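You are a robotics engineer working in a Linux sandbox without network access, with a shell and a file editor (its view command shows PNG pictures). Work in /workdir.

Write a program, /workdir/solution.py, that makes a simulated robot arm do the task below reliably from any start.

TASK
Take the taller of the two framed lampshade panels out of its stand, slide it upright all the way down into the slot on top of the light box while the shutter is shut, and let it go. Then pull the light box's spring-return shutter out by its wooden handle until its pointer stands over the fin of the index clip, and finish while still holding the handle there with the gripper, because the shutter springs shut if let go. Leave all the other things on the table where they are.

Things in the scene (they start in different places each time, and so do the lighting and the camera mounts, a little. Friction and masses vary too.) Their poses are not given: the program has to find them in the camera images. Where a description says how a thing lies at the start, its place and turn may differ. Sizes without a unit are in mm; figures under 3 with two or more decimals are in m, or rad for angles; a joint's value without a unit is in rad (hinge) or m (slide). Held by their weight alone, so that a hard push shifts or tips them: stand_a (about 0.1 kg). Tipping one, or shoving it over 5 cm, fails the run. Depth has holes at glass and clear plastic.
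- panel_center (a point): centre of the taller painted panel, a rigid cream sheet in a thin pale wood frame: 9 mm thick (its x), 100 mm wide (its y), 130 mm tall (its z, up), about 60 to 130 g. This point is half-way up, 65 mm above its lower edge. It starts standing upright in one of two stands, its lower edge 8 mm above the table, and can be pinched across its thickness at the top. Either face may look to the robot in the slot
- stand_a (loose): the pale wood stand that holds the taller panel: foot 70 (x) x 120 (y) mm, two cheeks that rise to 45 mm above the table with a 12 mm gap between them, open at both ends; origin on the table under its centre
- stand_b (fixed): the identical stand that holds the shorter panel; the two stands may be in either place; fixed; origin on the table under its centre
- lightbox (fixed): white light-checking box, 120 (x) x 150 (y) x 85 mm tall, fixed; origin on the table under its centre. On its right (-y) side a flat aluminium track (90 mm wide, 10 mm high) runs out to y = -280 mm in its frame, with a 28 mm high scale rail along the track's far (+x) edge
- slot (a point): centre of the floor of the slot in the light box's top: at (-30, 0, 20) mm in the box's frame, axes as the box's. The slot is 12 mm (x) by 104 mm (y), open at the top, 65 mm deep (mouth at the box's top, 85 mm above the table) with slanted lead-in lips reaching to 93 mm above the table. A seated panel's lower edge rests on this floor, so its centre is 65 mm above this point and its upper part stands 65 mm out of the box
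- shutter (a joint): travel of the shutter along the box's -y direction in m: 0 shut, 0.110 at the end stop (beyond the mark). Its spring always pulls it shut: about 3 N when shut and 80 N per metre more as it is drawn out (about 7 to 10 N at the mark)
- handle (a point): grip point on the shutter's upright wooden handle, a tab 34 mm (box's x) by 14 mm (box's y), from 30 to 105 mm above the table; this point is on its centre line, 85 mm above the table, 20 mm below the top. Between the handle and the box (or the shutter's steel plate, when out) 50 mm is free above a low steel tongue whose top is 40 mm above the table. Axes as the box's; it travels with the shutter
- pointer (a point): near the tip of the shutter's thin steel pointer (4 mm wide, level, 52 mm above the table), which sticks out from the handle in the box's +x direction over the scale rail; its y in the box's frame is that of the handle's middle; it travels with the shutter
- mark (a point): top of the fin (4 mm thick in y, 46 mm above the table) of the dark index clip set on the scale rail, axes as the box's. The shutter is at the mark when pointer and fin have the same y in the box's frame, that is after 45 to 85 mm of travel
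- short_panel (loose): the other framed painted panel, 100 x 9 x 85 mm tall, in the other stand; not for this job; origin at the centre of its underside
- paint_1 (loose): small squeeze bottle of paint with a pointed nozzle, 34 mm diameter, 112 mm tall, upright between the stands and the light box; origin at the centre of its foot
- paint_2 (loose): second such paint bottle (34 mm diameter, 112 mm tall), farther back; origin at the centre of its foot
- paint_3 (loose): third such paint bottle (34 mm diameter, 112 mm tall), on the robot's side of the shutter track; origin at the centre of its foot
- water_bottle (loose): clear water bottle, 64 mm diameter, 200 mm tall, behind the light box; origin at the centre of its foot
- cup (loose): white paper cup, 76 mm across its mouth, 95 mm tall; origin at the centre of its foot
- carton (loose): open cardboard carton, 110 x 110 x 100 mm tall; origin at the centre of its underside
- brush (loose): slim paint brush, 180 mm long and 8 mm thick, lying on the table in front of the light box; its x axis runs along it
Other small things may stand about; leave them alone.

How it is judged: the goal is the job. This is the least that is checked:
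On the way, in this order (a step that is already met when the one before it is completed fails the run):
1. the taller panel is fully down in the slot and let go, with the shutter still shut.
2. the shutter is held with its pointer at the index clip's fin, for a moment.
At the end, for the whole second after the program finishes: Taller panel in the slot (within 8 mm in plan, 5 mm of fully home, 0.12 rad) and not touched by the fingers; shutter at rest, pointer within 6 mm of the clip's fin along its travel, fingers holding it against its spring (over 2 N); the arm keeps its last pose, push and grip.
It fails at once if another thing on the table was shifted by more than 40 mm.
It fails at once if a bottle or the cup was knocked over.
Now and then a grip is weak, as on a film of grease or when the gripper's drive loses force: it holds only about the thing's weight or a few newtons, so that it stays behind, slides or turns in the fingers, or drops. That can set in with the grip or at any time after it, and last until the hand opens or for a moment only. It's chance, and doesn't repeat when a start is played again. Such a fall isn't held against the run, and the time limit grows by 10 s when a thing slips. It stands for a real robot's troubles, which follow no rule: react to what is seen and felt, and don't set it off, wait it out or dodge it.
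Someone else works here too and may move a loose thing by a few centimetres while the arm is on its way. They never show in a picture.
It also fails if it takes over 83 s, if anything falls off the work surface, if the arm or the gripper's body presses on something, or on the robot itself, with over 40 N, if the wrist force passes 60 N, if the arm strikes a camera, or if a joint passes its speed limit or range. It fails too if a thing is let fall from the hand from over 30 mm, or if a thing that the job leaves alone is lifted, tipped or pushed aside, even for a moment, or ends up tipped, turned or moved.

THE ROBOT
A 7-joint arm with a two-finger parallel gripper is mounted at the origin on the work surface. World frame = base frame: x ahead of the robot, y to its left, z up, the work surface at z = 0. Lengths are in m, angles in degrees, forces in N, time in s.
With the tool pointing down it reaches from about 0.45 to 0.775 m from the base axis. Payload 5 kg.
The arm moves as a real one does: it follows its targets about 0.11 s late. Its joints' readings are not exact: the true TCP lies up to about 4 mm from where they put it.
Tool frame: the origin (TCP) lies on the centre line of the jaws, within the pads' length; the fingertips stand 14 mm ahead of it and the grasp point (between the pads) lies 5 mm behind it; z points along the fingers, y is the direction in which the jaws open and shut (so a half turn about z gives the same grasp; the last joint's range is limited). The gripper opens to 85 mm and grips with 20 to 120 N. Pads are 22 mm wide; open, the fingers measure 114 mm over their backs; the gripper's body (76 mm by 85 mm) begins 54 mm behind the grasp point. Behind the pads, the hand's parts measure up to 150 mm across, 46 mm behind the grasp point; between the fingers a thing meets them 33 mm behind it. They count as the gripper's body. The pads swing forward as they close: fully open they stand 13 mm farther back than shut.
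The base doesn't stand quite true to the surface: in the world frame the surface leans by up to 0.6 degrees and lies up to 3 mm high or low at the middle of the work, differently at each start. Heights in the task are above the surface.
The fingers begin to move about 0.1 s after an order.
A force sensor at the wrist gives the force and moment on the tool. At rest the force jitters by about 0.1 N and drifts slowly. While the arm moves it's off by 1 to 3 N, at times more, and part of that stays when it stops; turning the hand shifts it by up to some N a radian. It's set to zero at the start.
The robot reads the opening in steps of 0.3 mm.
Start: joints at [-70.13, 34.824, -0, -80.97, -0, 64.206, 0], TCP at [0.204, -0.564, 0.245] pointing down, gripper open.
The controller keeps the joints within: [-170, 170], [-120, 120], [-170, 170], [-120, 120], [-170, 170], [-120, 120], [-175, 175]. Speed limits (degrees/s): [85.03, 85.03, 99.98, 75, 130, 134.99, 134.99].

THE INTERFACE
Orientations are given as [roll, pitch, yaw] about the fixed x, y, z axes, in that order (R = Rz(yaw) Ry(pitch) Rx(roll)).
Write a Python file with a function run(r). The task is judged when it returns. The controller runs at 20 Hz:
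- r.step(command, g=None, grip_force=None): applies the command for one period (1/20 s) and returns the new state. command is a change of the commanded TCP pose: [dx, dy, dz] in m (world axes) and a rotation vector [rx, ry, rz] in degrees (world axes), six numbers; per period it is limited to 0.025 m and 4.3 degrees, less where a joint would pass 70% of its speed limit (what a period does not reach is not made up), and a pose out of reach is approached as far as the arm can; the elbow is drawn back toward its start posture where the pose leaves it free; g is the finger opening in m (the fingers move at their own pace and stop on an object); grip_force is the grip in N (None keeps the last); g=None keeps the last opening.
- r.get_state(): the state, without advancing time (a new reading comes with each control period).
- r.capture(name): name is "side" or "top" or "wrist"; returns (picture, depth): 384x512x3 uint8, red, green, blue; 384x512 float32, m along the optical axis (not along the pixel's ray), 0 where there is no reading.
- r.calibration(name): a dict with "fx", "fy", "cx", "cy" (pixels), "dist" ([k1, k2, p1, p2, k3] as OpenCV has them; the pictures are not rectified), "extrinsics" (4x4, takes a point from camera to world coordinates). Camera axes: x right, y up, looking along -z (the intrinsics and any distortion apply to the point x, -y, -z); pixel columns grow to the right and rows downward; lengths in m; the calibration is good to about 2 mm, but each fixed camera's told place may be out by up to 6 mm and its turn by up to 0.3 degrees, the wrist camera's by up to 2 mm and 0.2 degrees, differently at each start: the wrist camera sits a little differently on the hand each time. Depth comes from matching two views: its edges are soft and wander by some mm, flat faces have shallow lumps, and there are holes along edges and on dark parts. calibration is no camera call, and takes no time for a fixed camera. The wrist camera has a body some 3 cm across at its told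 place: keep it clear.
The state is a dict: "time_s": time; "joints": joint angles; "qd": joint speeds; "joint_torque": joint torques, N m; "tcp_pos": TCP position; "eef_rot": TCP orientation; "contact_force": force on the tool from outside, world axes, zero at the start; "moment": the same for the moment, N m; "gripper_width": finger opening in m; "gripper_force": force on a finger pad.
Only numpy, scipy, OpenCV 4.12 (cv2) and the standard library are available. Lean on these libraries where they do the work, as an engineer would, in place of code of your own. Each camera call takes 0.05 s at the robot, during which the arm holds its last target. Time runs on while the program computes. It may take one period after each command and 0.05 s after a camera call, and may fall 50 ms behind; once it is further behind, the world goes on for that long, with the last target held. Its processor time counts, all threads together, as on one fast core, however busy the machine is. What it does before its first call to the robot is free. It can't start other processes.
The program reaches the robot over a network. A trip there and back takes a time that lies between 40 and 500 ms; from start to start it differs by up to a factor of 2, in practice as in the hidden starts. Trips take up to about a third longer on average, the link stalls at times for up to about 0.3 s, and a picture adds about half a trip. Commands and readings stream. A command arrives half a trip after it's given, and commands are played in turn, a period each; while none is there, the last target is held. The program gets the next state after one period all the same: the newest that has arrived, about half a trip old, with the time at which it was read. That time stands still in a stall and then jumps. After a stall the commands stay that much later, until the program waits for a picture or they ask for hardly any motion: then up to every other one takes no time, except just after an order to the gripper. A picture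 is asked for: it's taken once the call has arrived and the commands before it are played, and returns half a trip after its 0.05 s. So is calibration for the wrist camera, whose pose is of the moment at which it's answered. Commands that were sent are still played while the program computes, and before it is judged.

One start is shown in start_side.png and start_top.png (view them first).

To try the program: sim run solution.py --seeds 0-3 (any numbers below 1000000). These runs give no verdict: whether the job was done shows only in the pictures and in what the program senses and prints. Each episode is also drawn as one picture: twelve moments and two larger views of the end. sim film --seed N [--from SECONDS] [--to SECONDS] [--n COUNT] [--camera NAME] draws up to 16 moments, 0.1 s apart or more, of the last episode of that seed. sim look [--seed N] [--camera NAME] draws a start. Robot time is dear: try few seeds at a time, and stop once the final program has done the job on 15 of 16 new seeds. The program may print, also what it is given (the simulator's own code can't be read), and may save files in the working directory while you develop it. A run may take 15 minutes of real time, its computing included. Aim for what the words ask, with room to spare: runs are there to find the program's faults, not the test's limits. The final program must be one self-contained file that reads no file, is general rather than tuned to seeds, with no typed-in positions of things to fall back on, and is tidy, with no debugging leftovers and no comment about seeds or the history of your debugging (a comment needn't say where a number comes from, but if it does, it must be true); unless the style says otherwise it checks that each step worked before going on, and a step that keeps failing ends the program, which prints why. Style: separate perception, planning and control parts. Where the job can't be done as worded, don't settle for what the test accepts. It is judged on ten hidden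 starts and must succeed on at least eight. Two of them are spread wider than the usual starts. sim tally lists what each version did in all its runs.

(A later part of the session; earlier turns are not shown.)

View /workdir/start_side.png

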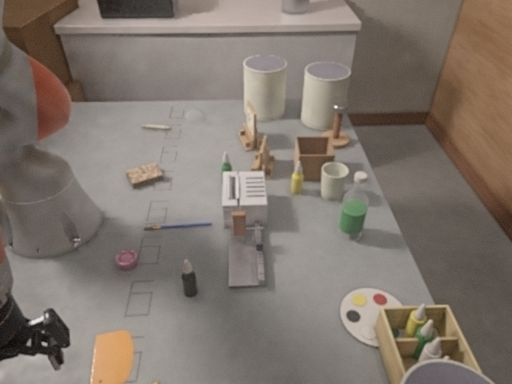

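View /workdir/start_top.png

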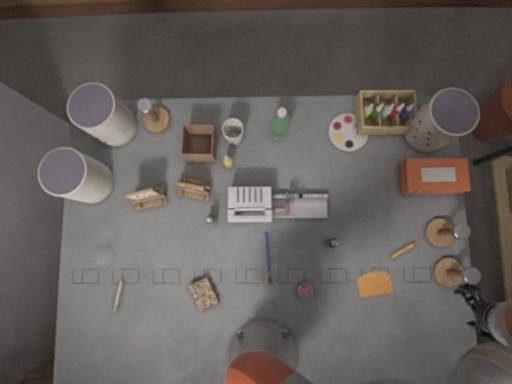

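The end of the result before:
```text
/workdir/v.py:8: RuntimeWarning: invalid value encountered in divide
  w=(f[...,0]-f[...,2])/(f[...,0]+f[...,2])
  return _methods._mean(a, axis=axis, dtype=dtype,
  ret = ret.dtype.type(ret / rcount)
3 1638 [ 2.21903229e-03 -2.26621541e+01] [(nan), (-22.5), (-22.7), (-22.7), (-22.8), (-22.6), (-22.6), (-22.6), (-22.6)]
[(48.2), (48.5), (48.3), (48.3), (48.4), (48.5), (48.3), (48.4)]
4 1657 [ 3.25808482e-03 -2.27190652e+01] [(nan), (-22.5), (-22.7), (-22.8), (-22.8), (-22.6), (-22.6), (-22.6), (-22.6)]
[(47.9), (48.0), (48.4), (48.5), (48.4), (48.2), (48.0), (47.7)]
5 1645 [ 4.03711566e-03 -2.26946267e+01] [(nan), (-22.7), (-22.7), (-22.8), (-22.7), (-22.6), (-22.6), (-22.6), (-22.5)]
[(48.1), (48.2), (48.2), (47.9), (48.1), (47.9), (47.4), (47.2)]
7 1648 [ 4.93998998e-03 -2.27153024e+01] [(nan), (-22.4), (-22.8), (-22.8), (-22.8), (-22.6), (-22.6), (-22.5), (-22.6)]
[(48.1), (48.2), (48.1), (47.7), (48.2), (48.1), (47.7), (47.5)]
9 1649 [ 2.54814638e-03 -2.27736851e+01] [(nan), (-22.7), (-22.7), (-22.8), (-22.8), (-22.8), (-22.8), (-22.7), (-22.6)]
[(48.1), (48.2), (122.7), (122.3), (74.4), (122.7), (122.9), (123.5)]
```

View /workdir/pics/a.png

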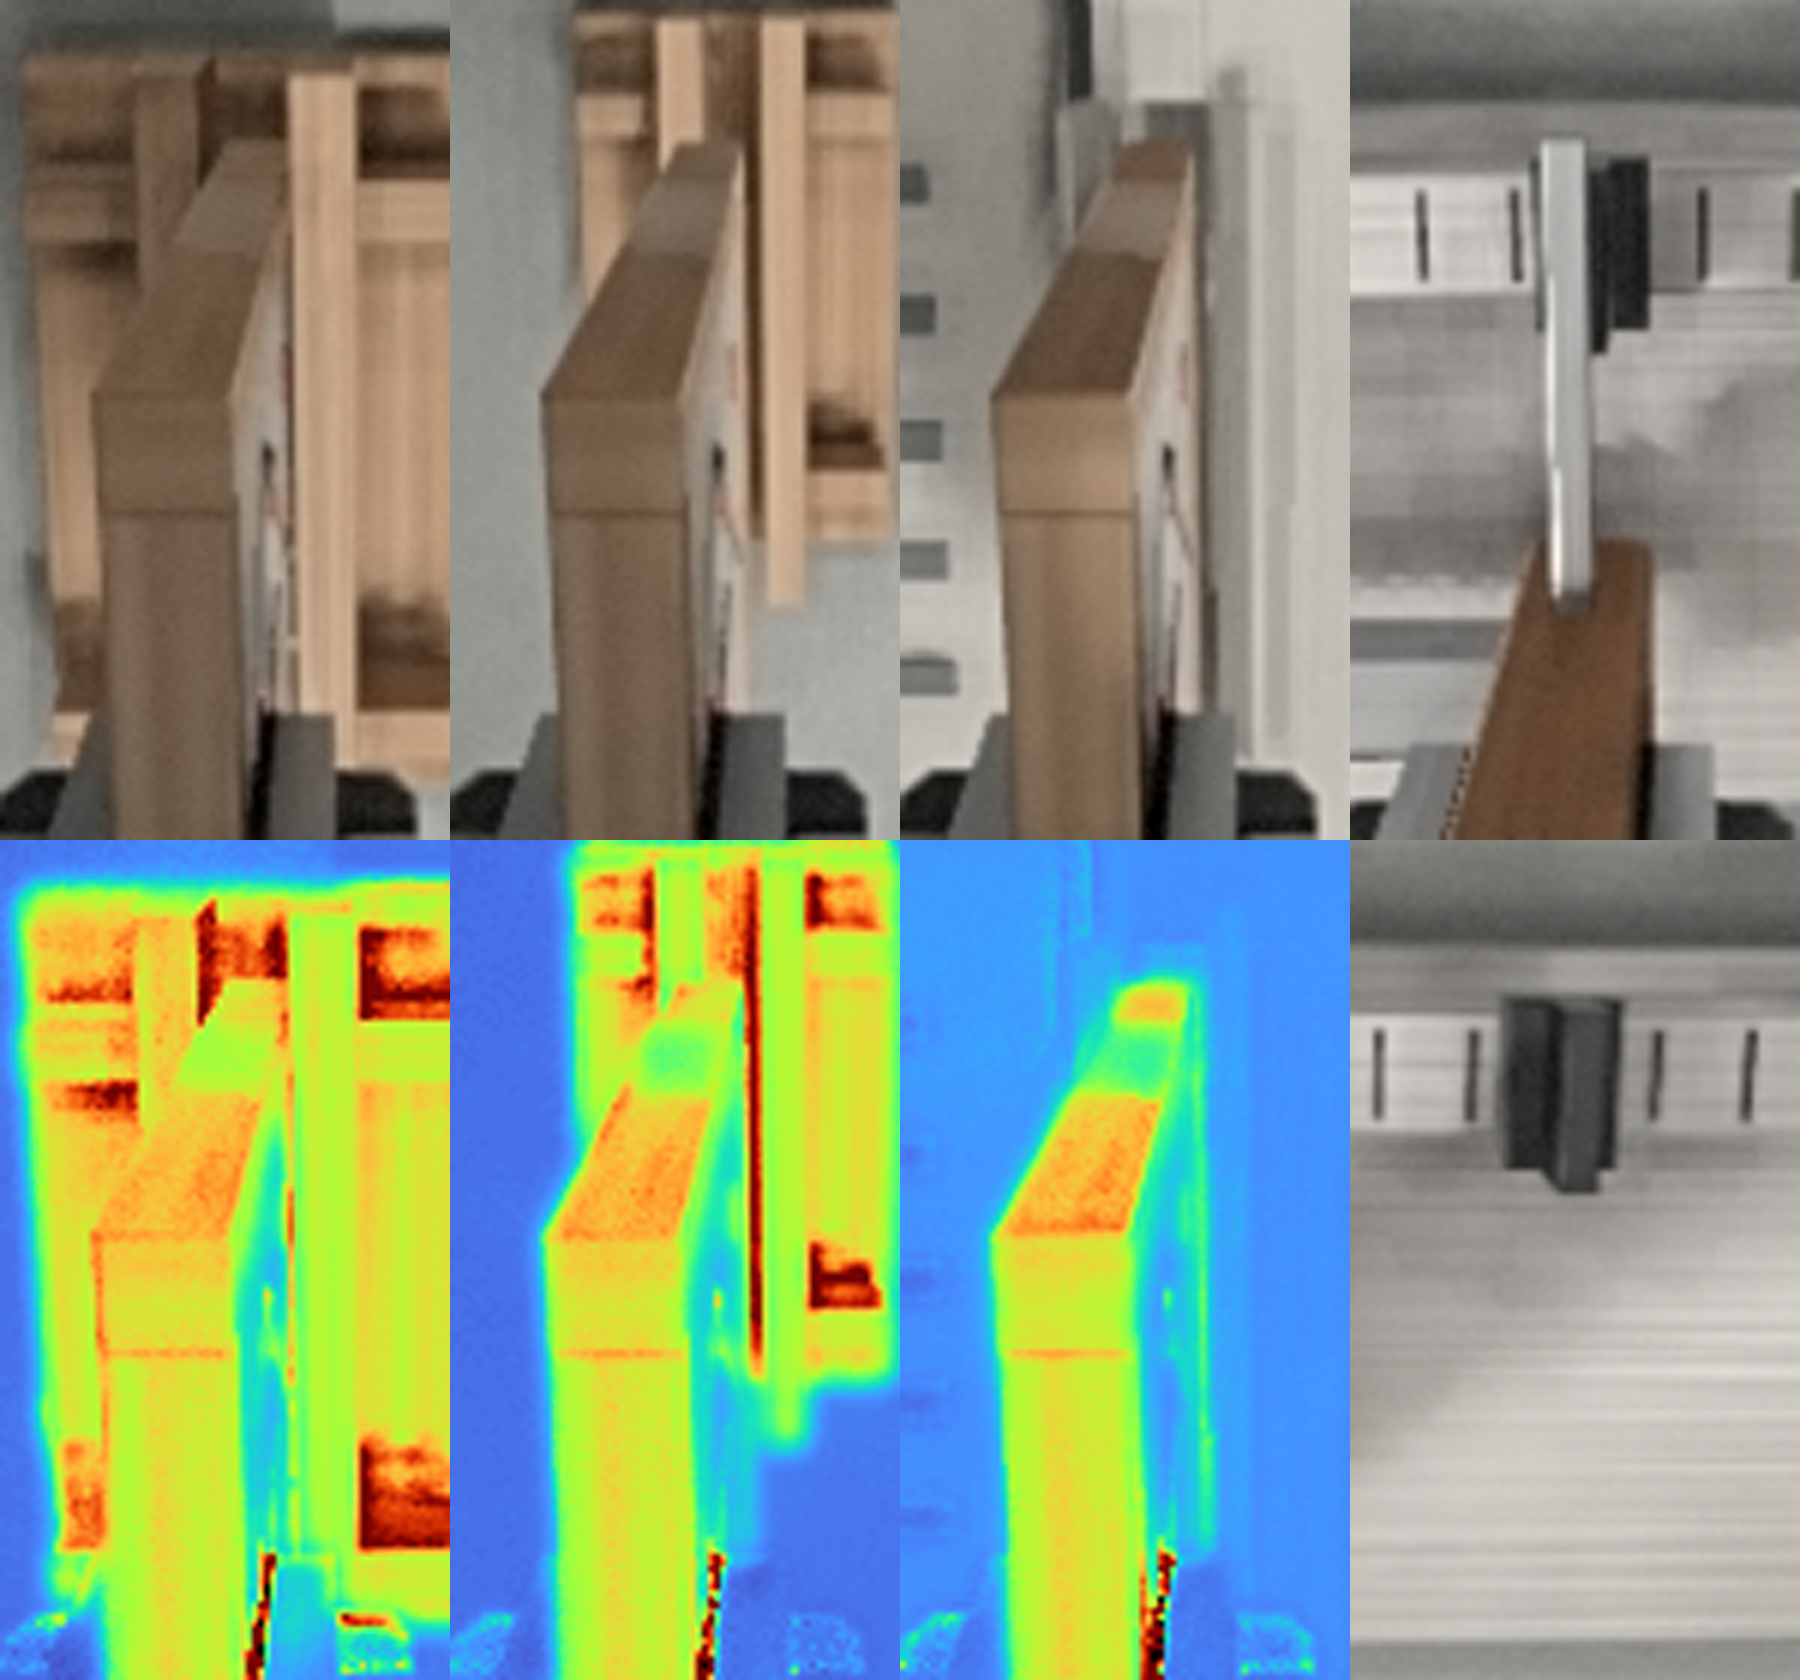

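```bash
cd /workdir; cat > solution.py <<'E'
"""Put the taller lampshade panel into the light box, then hold the shutter at the index clip.

Parts: perception (pictures -> poses), planning (poses -> tool poses), control (tool poses ->
commands) and the job, which strings them together and checks each step.
Lengths are in m, poses are 4x4 matrices. A panel's frame has its origin in the middle of its top
edge, x along that edge and z downward, like that of the tool that pinches it.
"""
from functools import cached_property

import cv2
import numpy as np
from scipy import ndimage
from scipy.optimize import least_squares
from scipy.spatial.transform import Rotation

# The things' own dimensions. Places are in the light box's frame, heights above the table.
PANEL_WIDTH, PANEL_HEIGHT, PANEL_THICKNESS = 0.100, 0.130, 0.009
STAND_FLOOR = 0.008
BOX_X, BOX_Y, BOX_TOP = 0.120, 0.150, 0.085
SLOT_X, SLOT_LENGTH, SLOT_FLOOR, SLOT_LIPS = -0.030, 0.104, 0.020, 0.093
VENT_X, VENT_YS, VENT_WIDTH = (0.005, 0.055), (-0.04, -0.02, 0.0, 0.02, 0.04), 0.006
HANDLE_SHUT, HANDLE_TOP, HANDLE_GRIP, HANDLE_THICKNESS = (-0.015, -0.131), 0.105, 0.085, 0.014
POINTER_HEIGHT = 0.052
RAIL_X, RAIL_TOP = 0.0345, 0.028
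CLIP_WIDTH, CLIP_HEIGHT, CLIP_TRAVEL = 0.012, 0.032, (0.045, 0.085)

# The hand, and how it is used.
FINGERTIP = 0.014       # ahead of the TCP
GRASP_POINT = 0.005     # behind the TCP
PINCH_DEPTH = 0.023     # of the TCP below the panel's top edge
OPENING = 0.038
PANEL_GRIP_FORCE, HANDLE_GRIP_FORCE = 20.0, 35.0
PERIOD = 0.05
ATTEMPTS = 4


class Failure(Exception):
    """A step that cannot be done; the message says why."""


# --------------------------------------------------------------------------------------------
# Geometry
# --------------------------------------------------------------------------------------------

def pose(position=(0, 0, 0), angles=(0, 0, 0)):
    """Pose from a position and roll, pitch, yaw in degrees."""
    frame = np.eye(4)
    frame[:3, :3] = Rotation.from_euler("xyz", angles, degrees=True).as_matrix()
    frame[:3, 3] = position
    return frame


def to_world(frame, points):
    return np.asarray(points) @ frame[:3, :3].T + frame[:3, 3]


def to_local(frame, points):
    return (np.asarray(points) - frame[:3, 3]) @ frame[:3, :3]


def shifted(frame, offset):
    """The frame moved by an offset in world axes."""
    return pose(offset) @ frame


def turn_between(a, b):
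    """World rotation vector, in degrees, that takes frame a's axes to frame b's."""
    return Rotation.from_matrix(b[:3, :3] @ a[:3, :3].T).as_rotvec(degrees=True)


def distance(a, b):
    return np.linalg.norm(a[:3, 3] - b[:3, 3])


def yaw_of(frame):
    return np.degrees(np.arctan2(frame[1, 0], frame[0, 0]))


def wrap(degrees):
    return (degrees + 180.0) % 360.0 - 180.0


# --------------------------------------------------------------------------------------------
# Perception
# --------------------------------------------------------------------------------------------

class Camera:
    """A lens model, with the ray of every pixel."""

    def __init__(self, calibration):
        c = calibration
        self.matrix = np.array([[c["fx"], 0, c["cx"]], [0, c["fy"], c["cy"]], [0, 0, 1.0]])
        self.distortion = np.asarray(c["dist"], float)
        pixels = np.dstack(np.meshgrid(np.arange(512.0), np.arange(384.0)))
        xy = cv2.undistortPoints(pixels.reshape(-1, 1, 2), self.matrix, self.distortion)
        xy = xy.reshape(384, 512, 2)
        self.rays = np.dstack([xy[..., 0], -xy[..., 1], -np.ones((384, 512))])

    def project(self, points):
        flipped = points.reshape(-1, 3) * (1.0, -1.0, -1.0)
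        pixels, _ = cv2.projectPoints(flipped, np.zeros(3), np.zeros(3), self.matrix, self.distortion)
        return pixels.reshape(points.shape[:-1] + (2,))


class View:
    """A picture with depth. `tool` is the tool's pose at that moment, for wrist pictures."""

    def __init__(self, camera, camera_pose, picture, depth, tool=None):
        self.camera, self.pose, self.depth, self.tool = camera, camera_pose, depth, tool
        self.picture = picture.astype(np.float32)
        self.points = to_world(camera_pose, camera.rays * np.where(depth > 0, depth, np.nan)[..., None])

    @cached_property
    def grey(self):
        return self.picture.mean(axis=2)

    @cached_property
    def warmth(self):
        """High on wood, near zero on white and grey."""
        red, blue = self.picture[..., 0], self.picture[..., 2]
        return (red - blue) / (red + blue + 20.0)

    @cached_property
    def table(self):
        """The table as a frame: z is its normal, x and y nearly the world's."""
        points = self.points[::4, ::4].reshape(-1, 3)
        points = points[np.abs(points[:, 2]) < 0.025]
        if len(points) < 200:
            raise Failure("the table is not in view")
        design = np.c_[points[:, :2], np.ones(len(points))]
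        plane = np.array([0.0, 0.0, np.median(points[:, 2])])
        for _ in range(5):
            misfit = np.abs(design @ plane - points[:, 2])
            close = misfit < 2.0 * np.median(misfit)
            plane = np.linalg.lstsq(design[close], points[close, 2], rcond=None)[0]
        return pose((0, 0, plane[2]), np.degrees([plane[1], -plane[0], 0.0]))

    @cached_property
    def levelled(self):
        """The points in the table's frame."""
        return to_local(self.table, self.points)

    def sample(self, image, points, order=1):
        """Values of an image where the world points appear; NaN outside it."""
        pixels = self.camera.project(to_local(self.pose, points))
        return ndimage.map_coordinates(image, [pixels[..., 1], pixels[..., 0]], order=order, cval=np.nan)

    def shows(self, points):
        """Whether nothing hides the world points."""
        seen = self.sample(self.depth, points, order=0)
        return seen > -to_local(self.pose, points)[..., 2] - 0.012


def blobs(mask, min_pixels):
    """The connected parts of a mask, each as row and column indices."""
    count, labels, stats, _ = cv2.connectedComponentsWithStats(mask.astype(np.uint8))
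    for label in range(1, count):
        left, top, width, height, area = stats[label]
        if area >= min_pixels:
            rows, columns = np.nonzero(labels[top:top + height, left:left + width] == label)
            yield rows + top, columns + left


def outline(xy):
    """Centre, long side, short side and the long side's heading of the rectangle around points."""
    centre, (a, b), angle = cv2.minAreaRect((xy * 1000).astype(np.float32))
    return np.array(centre) / 1000, max(a, b) / 1000, min(a, b) / 1000, angle + (0 if a > b else 90)


def middle(values):
    return np.percentile(values, [2, 98]).mean()


def find_box(view):
    """The light box's frame from depth: a flat top of its size, with the handle on its -y side."""
    height = view.levelled[..., 2]
    top = (np.abs(height - BOX_TOP) < 0.012).astype(np.uint8)
    pixel = (view.pose[2, 3] - BOX_TOP) / view.camera.matrix[0, 0]
    kernel = np.ones((2 * int(0.008 / pixel) + 1,) * 2, np.uint8)
    solid = cv2.morphologyEx(cv2.morphologyEx(top, cv2.MORPH_CLOSE, kernel), cv2.MORPH_OPEN, kernel)
    raised = view.points[height > 0.02]
    found = []
    for blob in blobs(solid & top | solid & np.isfinite(height), 0.4 * BOX_X * BOX_Y / pixel ** 2):
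        points = view.levelled[blob]
        points = points[np.abs(points[:, 2] - BOX_TOP) < 0.012]
        centre, length, width, heading = outline(points[:, :2])
        misfit = abs(length - BOX_Y) + abs(width - BOX_X)
        if misfit > 0.04:
            continue
        for yaw in (heading - 90, heading + 90):
            box = view.table @ pose((*centre, 0), (0, 0, yaw))
            near_handle = np.linalg.norm(to_local(box, raised)[:, :2] - HANDLE_SHUT, axis=1) < 0.03
            found.append((near_handle.sum() * pixel ** 2 - 0.02 * misfit, box))
    return max(found, key=lambda item: item[0])[1] if found else None


def box_edges():
    """Points on sharp edges of the box's top, and their normals from the white side outward."""
    x0, x1 = VENT_X
    lines = [((-BOX_X / 2, -0.07), (-BOX_X / 2, 0.07), (-1, 0))]
    for side in (-1, 1):
        lines.append(((-0.057, side * BOX_Y / 2), (-0.040, side * BOX_Y / 2), (0, side)))
        for y in VENT_YS:
            edge = y + side * VENT_WIDTH / 2
            lines.append(((x0 + 0.004, edge), (x1 - 0.004, edge), (0, -side)))
    for y in VENT_YS:
        lines.append(((x0, y - 0.001), (x0, y + 0.001), (1, 0)))
    points, normals = [], []
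    for start, end, normal in lines:
        count = 2 + int(np.linalg.norm(np.subtract(end, start)) / 0.005)
        points += [(x, y, BOX_TOP) for x, y in np.linspace(start, end, count)]
        normals += [(*normal, 0.0)] * count
    return np.array(points), np.array(normals)


def refine_box(view, box):
    """The box's frame fitted to the edges of its top in a wrist picture, or None if they don't fit."""
    points, normals = box_edges()
    for reach in (0.006, 0.0025):
        steps = np.arange(-reach, reach + 1e-9, 0.00025)
        probes = to_world(box, points[:, None] + steps[:, None] * normals[:, None])
        fall = -ndimage.gaussian_filter1d(view.sample(view.grey, probes), 2.5, axis=1, order=1)
        peak = np.nan_to_num(fall).argmax(axis=1)
        good = (fall.max(axis=1) > 2.0) & (peak > 0) & (peak < len(steps) - 1)
        good &= view.shows(probes[:, 0]) | view.shows(probes[:, -1])
        if good.sum() < 40:
            return None
        rays = probes[good, peak[good]] - view.pose[:3, 3]

        def misfit(change):
            frame = box @ pose(change[:3] / 1000, (0, 0, change[3]))
            eye, local = to_local(frame, view.pose[:3, 3]), rays @ frame[:3, :3]
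            hits = eye + local * ((BOX_TOP - eye[2]) / local[:, 2])[:, None]
            return 1000 * np.sum((hits - points[good]) * normals[good], axis=1)

        fit = least_squares(misfit, np.zeros(4), loss="cauchy", f_scale=0.5, max_nfev=25)
        box = box @ pose(fit.x[:3] / 1000, (0, 0, fit.x[3]))
    agree = np.abs(fit.fun) < 0.7
    return box if np.abs(normals[good][agree, :2]).sum(axis=0).min() >= 10 else None


def find_panel(view, lowest, highest):
    """The frame of an upright panel whose top edge is between two heights, or None."""
    height = view.levelled[..., 2]
    mask = height > lowest - 0.008
    if view.tool is not None:
        mask &= to_local(view.tool, view.points)[..., 2] > FINGERTIP + 0.004
    found = []
    for blob in blobs(cv2.dilate(mask.astype(np.uint8), np.ones((3, 3))), 20):
        points = view.levelled[blob][mask[blob]]
        top = np.percentile(points[:, 2], 75)
        if len(points) < 15 or not lowest < top < highest:
            continue
        band = 0.02 if view.tool is None else 0.005
        xy = points[points[:, 2] > top - band, :2]
        axes = np.linalg.eigh(np.cov(xy.T))[1][:, ::-1]
        (near, left), (far, right) = np.percentile(xy @ axes, [1, 99], axis=0)
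        if abs(far - near - PANEL_WIDTH) < 0.03 and right - left < 0.03:
            centre = axes @ ((near + far) / 2, np.median(xy @ axes[:, 1]))
            yaw = np.degrees(np.arctan2(axes[1, 0], axes[0, 0]))
            frame = view.table @ pose((*centre, top), (180, 0, yaw))
            found.append((abs(far - near - PANEL_WIDTH) + right - left, frame))
    return min(found, key=lambda item: item[0])[1] if found else None


def find_held_panel(view):
    """The frame, in the tool's frame, of the panel between the fingers, or None.

    The fingers leave it free to slide and turn in its own plane: the depth of its top edge and
    of the side edge that faces the camera tell by how much.
    """
    local = to_local(view.tool, view.points)
    strip = (np.abs(local[..., 1]) < 0.004) & (view.warmth > 0.06) & (local[..., 0] > -0.03)
    xz = local[strip & (local[..., 2] > -0.045) & (local[..., 2] < 0.15)][:, [0, 2]]
    on_top = xz[(xz[:, 0] > 0) & (xz[:, 0] < 0.03) & (xz[:, 1] < 0.04)]
    if len(on_top) < 100:
        return None
    slope, level = 0.0, np.median(on_top[:, 1])
    for band in (0.008, 0.003, 0.0015):
        on_top = on_top[np.abs(on_top[:, 1] - level - slope * on_top[:, 0]) < band]
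        if len(on_top) < 60:
            return None
        slope, level = np.polyfit(*on_top.T, 1)

    def along_and_down(tilt):
        return (xz @ [[np.cos(tilt), -np.sin(tilt)], [np.sin(tilt), np.cos(tilt)]]).T

    tilt = np.arctan(slope)
    along, down = along_and_down(tilt)
    top = level * np.cos(tilt)
    end = np.percentile(along[np.abs(down - top) < 0.002], 99.5)
    for band in (0.004, 0.002):
        along, down = along_and_down(tilt)
        top_face = (np.abs(down - top) < band) & (along < end - 0.005)
        end_face = (np.abs(along - end) < band) & (down > top + 0.008) & (down < top + PANEL_HEIGHT - 0.01)

        def misfit(guess):
            a, d = along_and_down(guess[0])
            return np.r_[d[top_face] - guess[1], 2.0 * (a[end_face] - guess[2]), 0.1 * (guess[2] - end)]

        tilt, top, end = least_squares(misfit, [tilt, top, end], loss="soft_l1", f_scale=0.0005,
                                       max_nfev=15).x
    held = pose(angles=(0, -np.degrees(tilt), 0)) @ pose((end - PANEL_WIDTH / 2, 0, top))

    # Sideways, the middle of the top edge's wood shows where the jaws' centre is in the picture.
    across = np.linspace(-0.009, 0.009, 73)
    grid = np.dstack(np.meshgrid(np.linspace(0.025, 0.046, 12), across, [0.0], indexing="ij"))
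    profile = np.median(view.sample(view.warmth, to_world(view.tool @ held, grid)), axis=0)
    wood = across[profile > (profile.max() + profile.min()) / 2]
    if len(wood) and abs(np.ptp(wood) - PANEL_THICKNESS) < 0.003:
        held = held @ pose((0, wood.mean(), 0))
    return held


def find_handle(view, box):
    """Middle of the handle's top, as x and y in the box's frame, or None."""
    local = to_local(box, view.points)
    mask = (np.abs(local[..., 2] - HANDLE_TOP) < 0.006) & (view.warmth > 0.08)
    mask &= np.linalg.norm(local[..., :2] - HANDLE_SHUT, axis=2) < 0.035
    return np.array([middle(local[mask, 0]), middle(local[mask, 1])]) if mask.sum() > 60 else None


def find_pointer(view, box):
    """The pointer's y in the box's frame, or None."""
    local = to_local(box, view.points)
    x, y, z = np.moveaxis(local, 2, 0)
    mask = (np.abs(z - POINTER_HEIGHT) < 0.006) & (x > 0.010) & (x < 0.024) & (y < -0.11) & (y > -0.26)
    return np.median(y[mask]) if mask.sum() > 15 else None


def find_clip(view, box, handle_y):
    """The y, in the box's frame, of the dark clip on the bright scale rail, or None."""
    step, margin = 0.0005, 0.02
    ys = handle_y - np.arange(CLIP_TRAVEL[0] - margin, CLIP_TRAVEL[1] + margin, step)
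    xs = RAIL_X + np.linspace(-0.003, 0.003, 7)
    grid = np.dstack(np.meshgrid(xs, ys, [CLIP_HEIGHT], indexing="ij"))
    profile = np.median(view.sample(view.grey, to_world(box, grid)), axis=0)
    profile = ndimage.grey_closing(profile, size=7)     # wipes out the scale's thin ticks
    darkness = ndimage.uniform_filter1d(profile, round(CLIP_WIDTH / step))
    darkest = darkness.argmin()
    rail = np.median(profile[np.abs(ys - ys[darkest]) > CLIP_WIDTH * 0.75])
    runs, _ = ndimage.label(profile < (darkness[darkest] + rail) / 2)
    clip = ys[runs == runs[darkest]]
    if darkness[darkest] < 0.7 * rail and abs(np.ptp(clip) - CLIP_WIDTH) < 0.006:
        return clip.mean()
    return None


# --------------------------------------------------------------------------------------------
# Planning
# --------------------------------------------------------------------------------------------

def facing(frame, yaw):
    """The downward frame or its half turn about z, whichever is nearer to a yaw."""
    return frame if abs(wrap(yaw_of(frame) - yaw)) <= 90 else frame @ pose(angles=(0, 0, 180))


def within_wrist_range(frame):
    """The downward frame or its half turn, keeping the last joint in range and the camera to the right."""
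    bearing = np.degrees(np.arctan2(frame[1, 3], frame[0, 3]))
    return facing(frame, bearing - 70)


def above(frame, height):
    """A downward frame raised along its own axis."""
    return frame @ pose((0, 0, -height))


def over_slot(box, height):
    """A downward frame lined up with the slot, at a height above the table."""
    return within_wrist_range(box @ pose((SLOT_X, 0, height), (180, 0, 90)))


def tool_for_slot(box, held, lower_edge, offset=0.0):
    """Tool pose that has the held panel upright in line with the slot, its lower edge at a height."""
    return over_slot(box, lower_edge + PANEL_HEIGHT) @ pose((offset, 0, 0)) @ np.linalg.inv(held)


def tool_for_handle(box, x, y, height):
    """Tool pose with the jaws along the shutter's travel and the camera over the scale rail."""
    return box @ pose((x, y, height), (180, 0, 0))


def lower_corners(panel):
    return to_world(panel, [(side * PANEL_WIDTH / 2, 0, PANEL_HEIGHT) for side in (-1, 1)])


def slip_between(before, after):
    """How far a held panel's lower corners have moved in the hand."""
    return np.linalg.norm((lower_corners(after) - lower_corners(before))[:, [0, 2]], axis=1).max()


def seating_error(box, panel):
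    """How far a panel is from its place in the slot: in plan, and in height."""
    x, y, z = to_local(box, panel[:3, 3])
    return np.hypot(x - SLOT_X, y), z - PANEL_HEIGHT - SLOT_FLOOR


def is_seated(box, panel):
    in_plan, too_high = seating_error(box, panel)
    return in_plan < 0.006 and abs(too_high) < 0.004


def carry_height(overview, start, end):
    """Height for the panel's lower edge that clears all on the way, even if it slides in the fingers."""
    points = overview.levelled.reshape(-1, 3)
    a, b = start[:2, 3], end[:2, 3]
    share = np.clip((points[:, :2] - a) @ (b - a) / max((b - a) @ (b - a), 1e-9), 0, 1)
    near = np.linalg.norm(points[:, :2] - a - share[:, None] * (b - a), axis=1) < 0.08
    tallest = points[near & (points[:, 2] < 0.22), 2].max(initial=0.0)
    return max(0.155, tallest + 0.02)


# --------------------------------------------------------------------------------------------
# Control
# --------------------------------------------------------------------------------------------

class Arm:
    """Streams smooth straight moves to the robot and takes pictures at rest."""

    def __init__(self, robot):
        self.robot = robot
        self.state = robot.get_state()
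        self.target = self.measured
        wrist, top = robot.calibration("wrist"), robot.calibration("top")
        self.wrist_camera, self.top_camera = Camera(wrist), Camera(top)
        self.wrist_mount = np.linalg.inv(self.measured) @ np.asarray(wrist["extrinsics"])
        self.top_pose = np.asarray(top["extrinsics"])

    @property
    def measured(self):
        return pose(self.state["tcp_pos"], self.state["eef_rot"])

    @property
    def force(self):
        return np.asarray(self.state["contact_force"], float)

    def grips(self, thickness):
        return abs(self.state["gripper_width"] - thickness) < 0.003

    def send(self, target, opening=None, grip_force=None):
        change = np.r_[target[:3, 3] - self.target[:3, 3], turn_between(self.target, target)]
        self.state = self.robot.step(change, opening, grip_force)
        self.target = target

    def hold(self, seconds):
        for _ in range(round(seconds / PERIOD)):
            self.send(self.target)

    def settle(self):
        """Wait until all commands are played, whatever the link's delay, and read the state."""
        self.hold(0.25)
        self.robot.calibration("wrist")     # answered only after the commands before it
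        self.state = self.robot.get_state()

    def move(self, goal, speed=0.25, turn_rate=45.0, max_force=None, eased=True):
        """Move in a straight line. Returns False, having stopped, if the force changed by max_force."""
        start, rest = self.target, self.force
        turn = turn_between(start, goal)
        seconds = max(distance(start, goal) / speed, np.linalg.norm(turn) / turn_rate)
        if eased:
            seconds = max(seconds, np.sqrt(distance(start, goal) * 6 / 1.2), 0.2)
        for t in np.linspace(0, 1, int(np.ceil(seconds / PERIOD)) + 1)[1:]:
            share = t * t * (3 - 2 * t) if eased else t
            frame = shifted(start, share * (goal[:3, 3] - start[:3, 3]))
            frame[:3, :3] = Rotation.from_rotvec(share * turn, degrees=True).as_matrix() @ start[:3, :3]
            self.send(frame)
            if max_force is not None and np.linalg.norm(self.force - rest) > max_force:
                self.move(self.measured, speed=0.1, eased=False)
                return False
        return True

    def rise_to(self, z):
        if self.target[2, 3] < z:
            self.move(shifted(self.target, (0, 0, z - self.target[2, 3])), speed=0.15)

    def set_fingers(self, opening, grip_force=None):
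        self.send(self.target, opening, grip_force)

    def work_fingers(self, opening, grip_force=None):
        """Open or close, and wait for the fingers."""
        self.set_fingers(opening, grip_force)
        self.hold(0.25)
        self.settle()

    def look(self):
        """A wrist picture at rest."""
        self.hold(0.25)
        picture, depth = self.robot.capture("wrist")
        self.state = self.robot.get_state()
        tool = self.measured
        if distance(tool, self.target) > 0.003 or np.linalg.norm(turn_between(tool, self.target)) > 1.0:
            # The controller drops what its speed limits cut off: count on from where the arm is.
            self.settle()
            picture, depth = self.robot.capture("wrist")
            self.target = tool = self.measured
        return View(self.wrist_camera, tool @ self.wrist_mount, picture, depth, tool)

    def overview(self):
        return View(self.top_camera, self.top_pose, *self.robot.capture("top"))


# --------------------------------------------------------------------------------------------
# The job
# --------------------------------------------------------------------------------------------

class Job:
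    TRAVEL_Z = 0.24     # TCP height at which the empty hand clears everything
    PANEL_TOPS = (STAND_FLOOR + PANEL_HEIGHT - 0.018, SLOT_FLOOR + PANEL_HEIGHT + 0.015)

    def __init__(self, robot):
        self.arm = Arm(robot)
        self.overview = self.box = None

    def say(self, text):
        print(f"[{self.arm.state['time_s']:5.1f} s] {text}")

    def run(self):
        panel = self.survey()
        self.measure_box()
        self.load_panel(panel)
        self.draw_shutter()

    def survey(self):
        """Find the box and the taller panel roughly, from above."""
        for _ in range(ATTEMPTS):
            self.overview = self.arm.overview()
            self.box, panel = find_box(self.overview), find_panel(self.overview, *self.PANEL_TOPS)
            if self.box is not None and panel is not None:
                return panel
        raise Failure(f"the {'light box' if self.box is None else 'taller panel'} is not to be seen")

    def measure_box(self):
        self.arm.set_fingers(0.085)
        for _ in range(ATTEMPTS):
            self.arm.move(over_slot(self.box, self.TRAVEL_Z))
            view = self.arm.look()
            rough = find_box(view)
            if rough is not None:
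                self.box = facing(rough, yaw_of(self.box))
                fitted = refine_box(view, self.box)
                if fitted is not None:
                    self.box = fitted
                    return
        raise Failure("the light box's top could not be measured")

    # ---- the panel

    def load_panel(self, panel):
        for _ in range(ATTEMPTS + 1):
            panel = self.approach_panel(panel)
            if not is_seated(self.box, panel):
                held = self.pick_panel(panel)
                if held is None:
                    continue
                self.insert_panel(held)
                panel = self.inspect_slot()
            if is_seated(self.box, panel):
                self.say("the panel is seated and let go")
                return
        raise Failure("the panel could not be brought into the slot")

    def approach_panel(self, panel):
        """Bring the fingertips just above the panel's top edge, following it if it has been moved."""
        arm = self.arm
        arm.set_fingers(OPENING)
        clearance = 0.05
        if np.linalg.norm((panel - arm.target)[:2, 3]) > 0.05:
            arm.rise_to(self.TRAVEL_Z - 0.04)
        for _ in range(2 * ATTEMPTS):
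            arm.move(above(within_wrist_range(panel), FINGERTIP + clearance))
            seen = find_panel(arm.look(), *self.PANEL_TOPS)
            if seen is None:
                if clearance > 0.1:
                    raise Failure("the panel is not standing where it can be pinched")
                clearance += 0.06
                continue
            seen = facing(seen, yaw_of(arm.target))
            if clearance < 0.02 and distance(seen, panel) < 0.004:
                return seen
            panel, clearance = seen, 0.015
        raise Failure("the panel does not stay in place")

    def pick_panel(self, panel):
        """Pinch the panel and start it out of its stand. Returns its pose in the hand, or None."""
        arm = self.arm
        pinch = above(panel, -PINCH_DEPTH)
        if arm.move(pinch, speed=0.05, max_force=8.0):
            arm.work_fingers(0.0, PANEL_GRIP_FORCE)
            if arm.grips(PANEL_THICKNESS):
                lift = 0.02
                arm.move(above(pinch, lift), speed=0.04)
                view = arm.look()
                held = find_held_panel(view)
                if held is not None:
                    gain = lower_corners(view.tool @ held)[:, 2].min() - lower_corners(panel)[:, 2].min()
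                    if gain > lift - 0.004:
                        return held
                    arm.move(above(arm.target, -max(gain - 0.002, 0.0)), speed=0.03)
        self.say("the panel did not come with the hand: gripping again")
        arm.work_fingers(OPENING)
        arm.move(above(panel, FINGERTIP + 0.02), speed=0.1)
        return None

    def insert_panel(self, held):
        """Carry the panel over, line it up with the slot, slide it home and let go."""
        arm = self.arm
        height = carry_height(self.overview, arm.target, self.box)
        arrival = tool_for_slot(self.box, held, height)
        arm.move(above(arm.target, arrival[2, 3] - arm.target[2, 3]), speed=0.15)
        arm.move(arrival)
        held = self.line_up(held)
        offset = 0.0
        for attempt in range(ATTEMPTS + 1):
            if held is None:
                break
            if self.lower_to(held, BOX_TOP - 0.005, 0.008, offset):
                held = self.slide_home(held, offset)
                if held is None or is_seated(self.box, arm.measured @ held):
                    break
            self.say("the panel is caught: backing off")
            arm.move(above(arm.target, SLOT_LIPS + 0.008 - self.lower_edge(held)), speed=0.04)
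            held = self.line_up(held)
            offset = 0.0015 * (-1) ** attempt * (1 + attempt // 2)
        else:
            raise Failure("the panel does not go down the slot; it is still in the hand")
        arm.work_fingers(OPENING)

    def lower_edge(self, held):
        return to_local(self.box, lower_corners(self.arm.target @ held))[:, 2].min()

    def see_held(self, held):
        """Look at the hand. Returns the view and the panel's pose in the hand (None if it has gone)."""
        view = self.arm.look()
        if not self.arm.grips(PANEL_THICKNESS):
            self.say("the panel has slipped out of the fingers")
            return view, None
        seen = find_held_panel(view)
        if seen is None:
            return view, held
        if slip_between(held, seen) > 0.002:
            self.say(f"the panel has slipped {1000 * slip_between(held, seen):.0f} mm in the fingers")
        return view, seen

    def line_up(self, held):
        """Bring the lower edge just above the lips, measuring panel and box in the same picture."""
        for _ in range(ATTEMPTS):
            view, held = self.see_held(held)
            if held is None:
                return None
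            fitted = refine_box(view, self.box)
            if fitted is not None:
                self.box = fitted
            goal = tool_for_slot(self.box, held, SLOT_LIPS + 0.005)
            error = slip_between(goal @ held, self.arm.target @ held)
            self.arm.move(goal, speed=0.08, turn_rate=20.0)
            if error < 0.005:
                break
        return held

    def lower_to(self, held, lower_edge, speed, offset):
        """Lower the panel in line with the slot. Returns False if it met something."""
        rest = self.arm.force
        free = self.arm.move(tool_for_slot(self.box, held, lower_edge, offset), speed=speed, max_force=5.0)
        self.arm.settle()
        return free and (self.arm.force - rest)[2] < 4.0

    def slide_home(self, held, offset):
        """Slide the entered panel down, and creep the last bit until the slot's floor bears it."""
        arm = self.arm
        free = self.lower_to(held, SLOT_FLOOR + 0.003, 0.03, offset)
        if free:
            rest = arm.force
            arm.move(tool_for_slot(self.box, held, SLOT_FLOOR - 0.003, offset), speed=0.0015,
                     max_force=2.5, eased=False)
        return self.see_held(held)[1]

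    def inspect_slot(self):
        """Withdraw the open hand and see where the panel stands."""
        self.arm.rise_to(self.TRAVEL_Z - 0.03)
        for _ in range(2):
            panel = find_panel(self.arm.look(), *self.PANEL_TOPS)
            if panel is not None:
                return panel
        raise Failure("the panel is not in the slot")

    # ---- the shutter

    def draw_shutter(self):
        arm = self.arm
        for _ in range(ATTEMPTS):
            handle, clip_y = self.measure_shutter()
            # Gripping a little to the outside draws the shutter off its stop instead of pressing it.
            grip = tool_for_handle(self.box, handle[0], handle[1] - 0.003, HANDLE_GRIP - GRASP_POINT)
            arm.move(above(grip, 0.055), speed=0.12)
            if arm.move(grip, speed=0.05, max_force=8.0):
                arm.settle()
                rest = arm.force
                arm.work_fingers(0.0, HANDLE_GRIP_FORCE)
                if arm.grips(HANDLE_THICKNESS) and self.pull_to(clip_y, handle[1] - 0.003, rest):
                    return
            self.say("the shutter is not held at the clip: gripping again")
            arm.move(grip, speed=0.05)
            arm.work_fingers(OPENING)
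            arm.move(above(grip, 0.055), speed=0.1)
        raise Failure("the shutter could not be held at the clip")

    def measure_shutter(self):
        """The handle's x and y and the clip's y in the box's frame, seen from above the track."""
        arm = self.arm
        for attempt in range(ATTEMPTS):
            x, y = HANDLE_SHUT
            arm.move(tool_for_handle(self.box, x - 0.01 * attempt, y - 0.03, 0.19))
            view = arm.look()
            handle = find_handle(view, self.box)
            clip_y = None if handle is None else find_clip(view, self.box, handle[1])
            if clip_y is not None:
                return handle, clip_y
        raise Failure("the shutter's handle or the index clip is not to be seen")

    def pull_to(self, clip_y, pointer_y, rest):
        """Draw the gripped handle until the pointer is seen over the clip and the spring is felt."""
        arm = self.arm
        along = self.box[:3, 1]
        for _ in range(ATTEMPTS):
            if not arm.move(shifted(arm.target, (clip_y - pointer_y) * along), speed=0.04, max_force=30.0):
                return False
            pointer_y = find_pointer(arm.look(), self.box)
            pull = (arm.force - rest) @ along
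            if pointer_y is None or not arm.grips(HANDLE_THICKNESS) or pull < 3.0:
                return False
            if abs(pointer_y - clip_y) < 0.0015:
                self.say(f"the pointer is {1000 * abs(pointer_y - clip_y):.1f} mm from the fin, "
                         f"held against {pull:.1f} N")
                return True
        return False


def run(r):
    job = Job(r)
    try:
        job.run()
    except Failure as failure:
        job.say(f"stopped: {failure}")
E
cat > harness.py <<'E'

# ---- development recording
import pickle as _pk, glob as _gl, time as _tm
_run=run
class _Rec:
    def __init__(s,r): s.r=r; s.states=[]; s.caps=[]; s.cal={}
    def step(s,c,g=None,f=None):
        st=s.r.step(c,g,f); s.states.append((st,np.array(c),g,f)); return st
    def get_state(s): return s.r.get_state()
    def calibration(s,n):
        c=s.r.calibration(n); s.cal.setdefault(n,(c,s.r.get_state())); return c
    def capture(s,n):
        o=s.r.capture(n); s.caps.append((n,o[0],o[1],s.r.get_state())); return o
_calls=[]
def _spy(name):
    f=globals()[name]
    def g(*a):
        t=_tm.process_time(); o=f(*a); _calls.append((name,len(_R.caps)-1,[x for x in a if not isinstance(x,View)],o,_tm.process_time()-t)); return o
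    globals()[name]=g
for _n in [n for n in list(globals()) if n.startswith(('find_','refine_'))]: _spy(_n)
def run(r):
    global _R
    _R=_Rec(r)
    try: _run(_R)
    finally:
        key='%.3f'%_R.cal['top'][0]['fx']; print('key',key)
        _pk.dump((_R.states,_R.caps,_R.cal,_calls),open(f'/workdir/d/r{key}.pkl','wb'))
E
cat > go.sh <<'E'
cat solution.py $2 harness.py > dev.py; sim run dev.py --seeds $1
E
cat > t.py <<'E'
from solution import *
import pickle,time
np.set_printoptions(precision=2,suppress=True)
def P(f): return None if f is None else (f[:3,3]*1e3,Rotation.from_matrix(f[:3,:3]).as_euler('xyz',degrees=True))
o=pickle.load(open('d/c0.pkl','rb')); im,d,c=o['top']; v=View(Camera(c),c['extrinsics'],im,d)
print(P(find_box(v)),P(find_panel(v,*Job.PANEL_TOPS)))
def V(x): im,d,c,s=x; return View(Camera(c),c['extrinsics'],im,d,pose(s['tcp_pos'],s['eef_rot']))
e=[V(x) for x in pickle.load(open('d/ex.pkl','rb'))[0]]; f=[V(x) for x in pickle.load(open('d/ex2.pkl','rb'))[0]]
for v in e[3:5]:
    t=time.process_time(); b=find_box(v); t1=time.process_time(); b2=refine_box(v,b); print(P(b),P(b2),t1-t,time.process_time()-t1)
for i in(6,7,8): print(P(refine_box(f[i],b2)))
for v in (e[6],e[7],f[1],f[11]): print(P(find_panel(v,*Job.PANEL_TOPS)))
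for v in f[2:11]: t=time.process_time();print(P(find_held_panel(v)),time.process_time()-t)
for v in (e[1],e[2],f[12],f[13],f[14],f[15]):
    h=find_handle(v,b2); print(h if h is None else h*1e3,find_pointer(v,b2),find_clip(v,b2,-.131))
E
python3 t.py
```

```text
(array([ 524.15, -106.32,    2.69]), array([  0.39,   0.08, -10.22])) (array([570.64, 375.18, 131.33]), array([179.91,  -0.38, 104.17]))
(array([ 517.73, -108.36,    6.8 ]), array([  0.19,  -0.2 , -11.69])) (array([ 517.2 , -109.38,    5.1 ]), array([  0.18,  -0.2 , -10.88])) 0.05853559599999958 0.07268932000000028
(array([ 518.37, -107.09,    6.43]), array([  0.17,  -0.2 , -11.66])) (array([ 517.04, -109.29,    5.32]), array([  0.16,  -0.2 , -11.  ])) 0.06741496800000046 0.07512712599999993
(array([ 517.14, -109.28,    5.35]), array([  0.16,  -0.2 , -10.89]))
(array([ 516.99, -109.16,    5.52]), array([  0.16,  -0.2 , -10.97]))
(array([ 516.92, -109.09,    5.19]), array([  0.16,  -0.2 , -10.95]))
(array([564.99, 367.12, 146.71]), array([179.62,  -0.16, 102.09]))
(array([564.73, 367.85, 146.57]), array([179.61,  -0.15, 101.97]))
(array([564.42, 367.75, 146.64]), array([179.62,  -0.15, 101.97]))
(array([ 487.02, -103.55,  155.37]), array([179.82,  -0.16,  79.08]))
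(array([ -1.63,   0.  , -22.71]), array([ 0.  , -0.16,  0.  ])) 0.03734639500000014
(array([ -1.58,   0.  , -22.68]), array([ 0.  , -0.11,  0.  ])) 0.03852046500000039
(array([ -1.77,   0.  , -22.73]), array([ 0. , -0.1,  0. ])) 0.03617931299999988
(array([ -1.73,   1.63, -22.75]), array([ 0.  , -0.34,  0.  ])) 0.04331735800000036
(array([ -1.66,   1.63, -22.72]), array([ 0.  , -0.05,  0.  ])) 0.04912349299999974
(array([ -1.72,   1.5 , -22.76]), array([ 0.  , -0.32,  0.  ])) 0.04464036999999976
(array([ -1.76,   1.5 , -22.7 ]), array([ 0.  , -0.11,  0.  ])) 0.044228683000000046
(array([ -1.68,   1.5 , -22.8 ]), array([ 0.  , -0.14,  0.  ])) 0.0435522740000005
(array([ -1.7 ,   0.63, -23.53]), array([ 0.  , -0.01,  0.  ])) 0.03902533699999999
[ -15.19 -131.19] None -0.17975
[ -16.27 -130.16] -0.13126084371201482 None
[ -16.18 -131.51] -0.13115289048388282 -0.18225000000000002
[ -16.15 -125.75] -0.1311911677900715 -0.1795
[ -15.75 -131.89] -0.13206975726789066 -0.17975000000000002
None -0.17879258101276224 -0.18550000000000003
```

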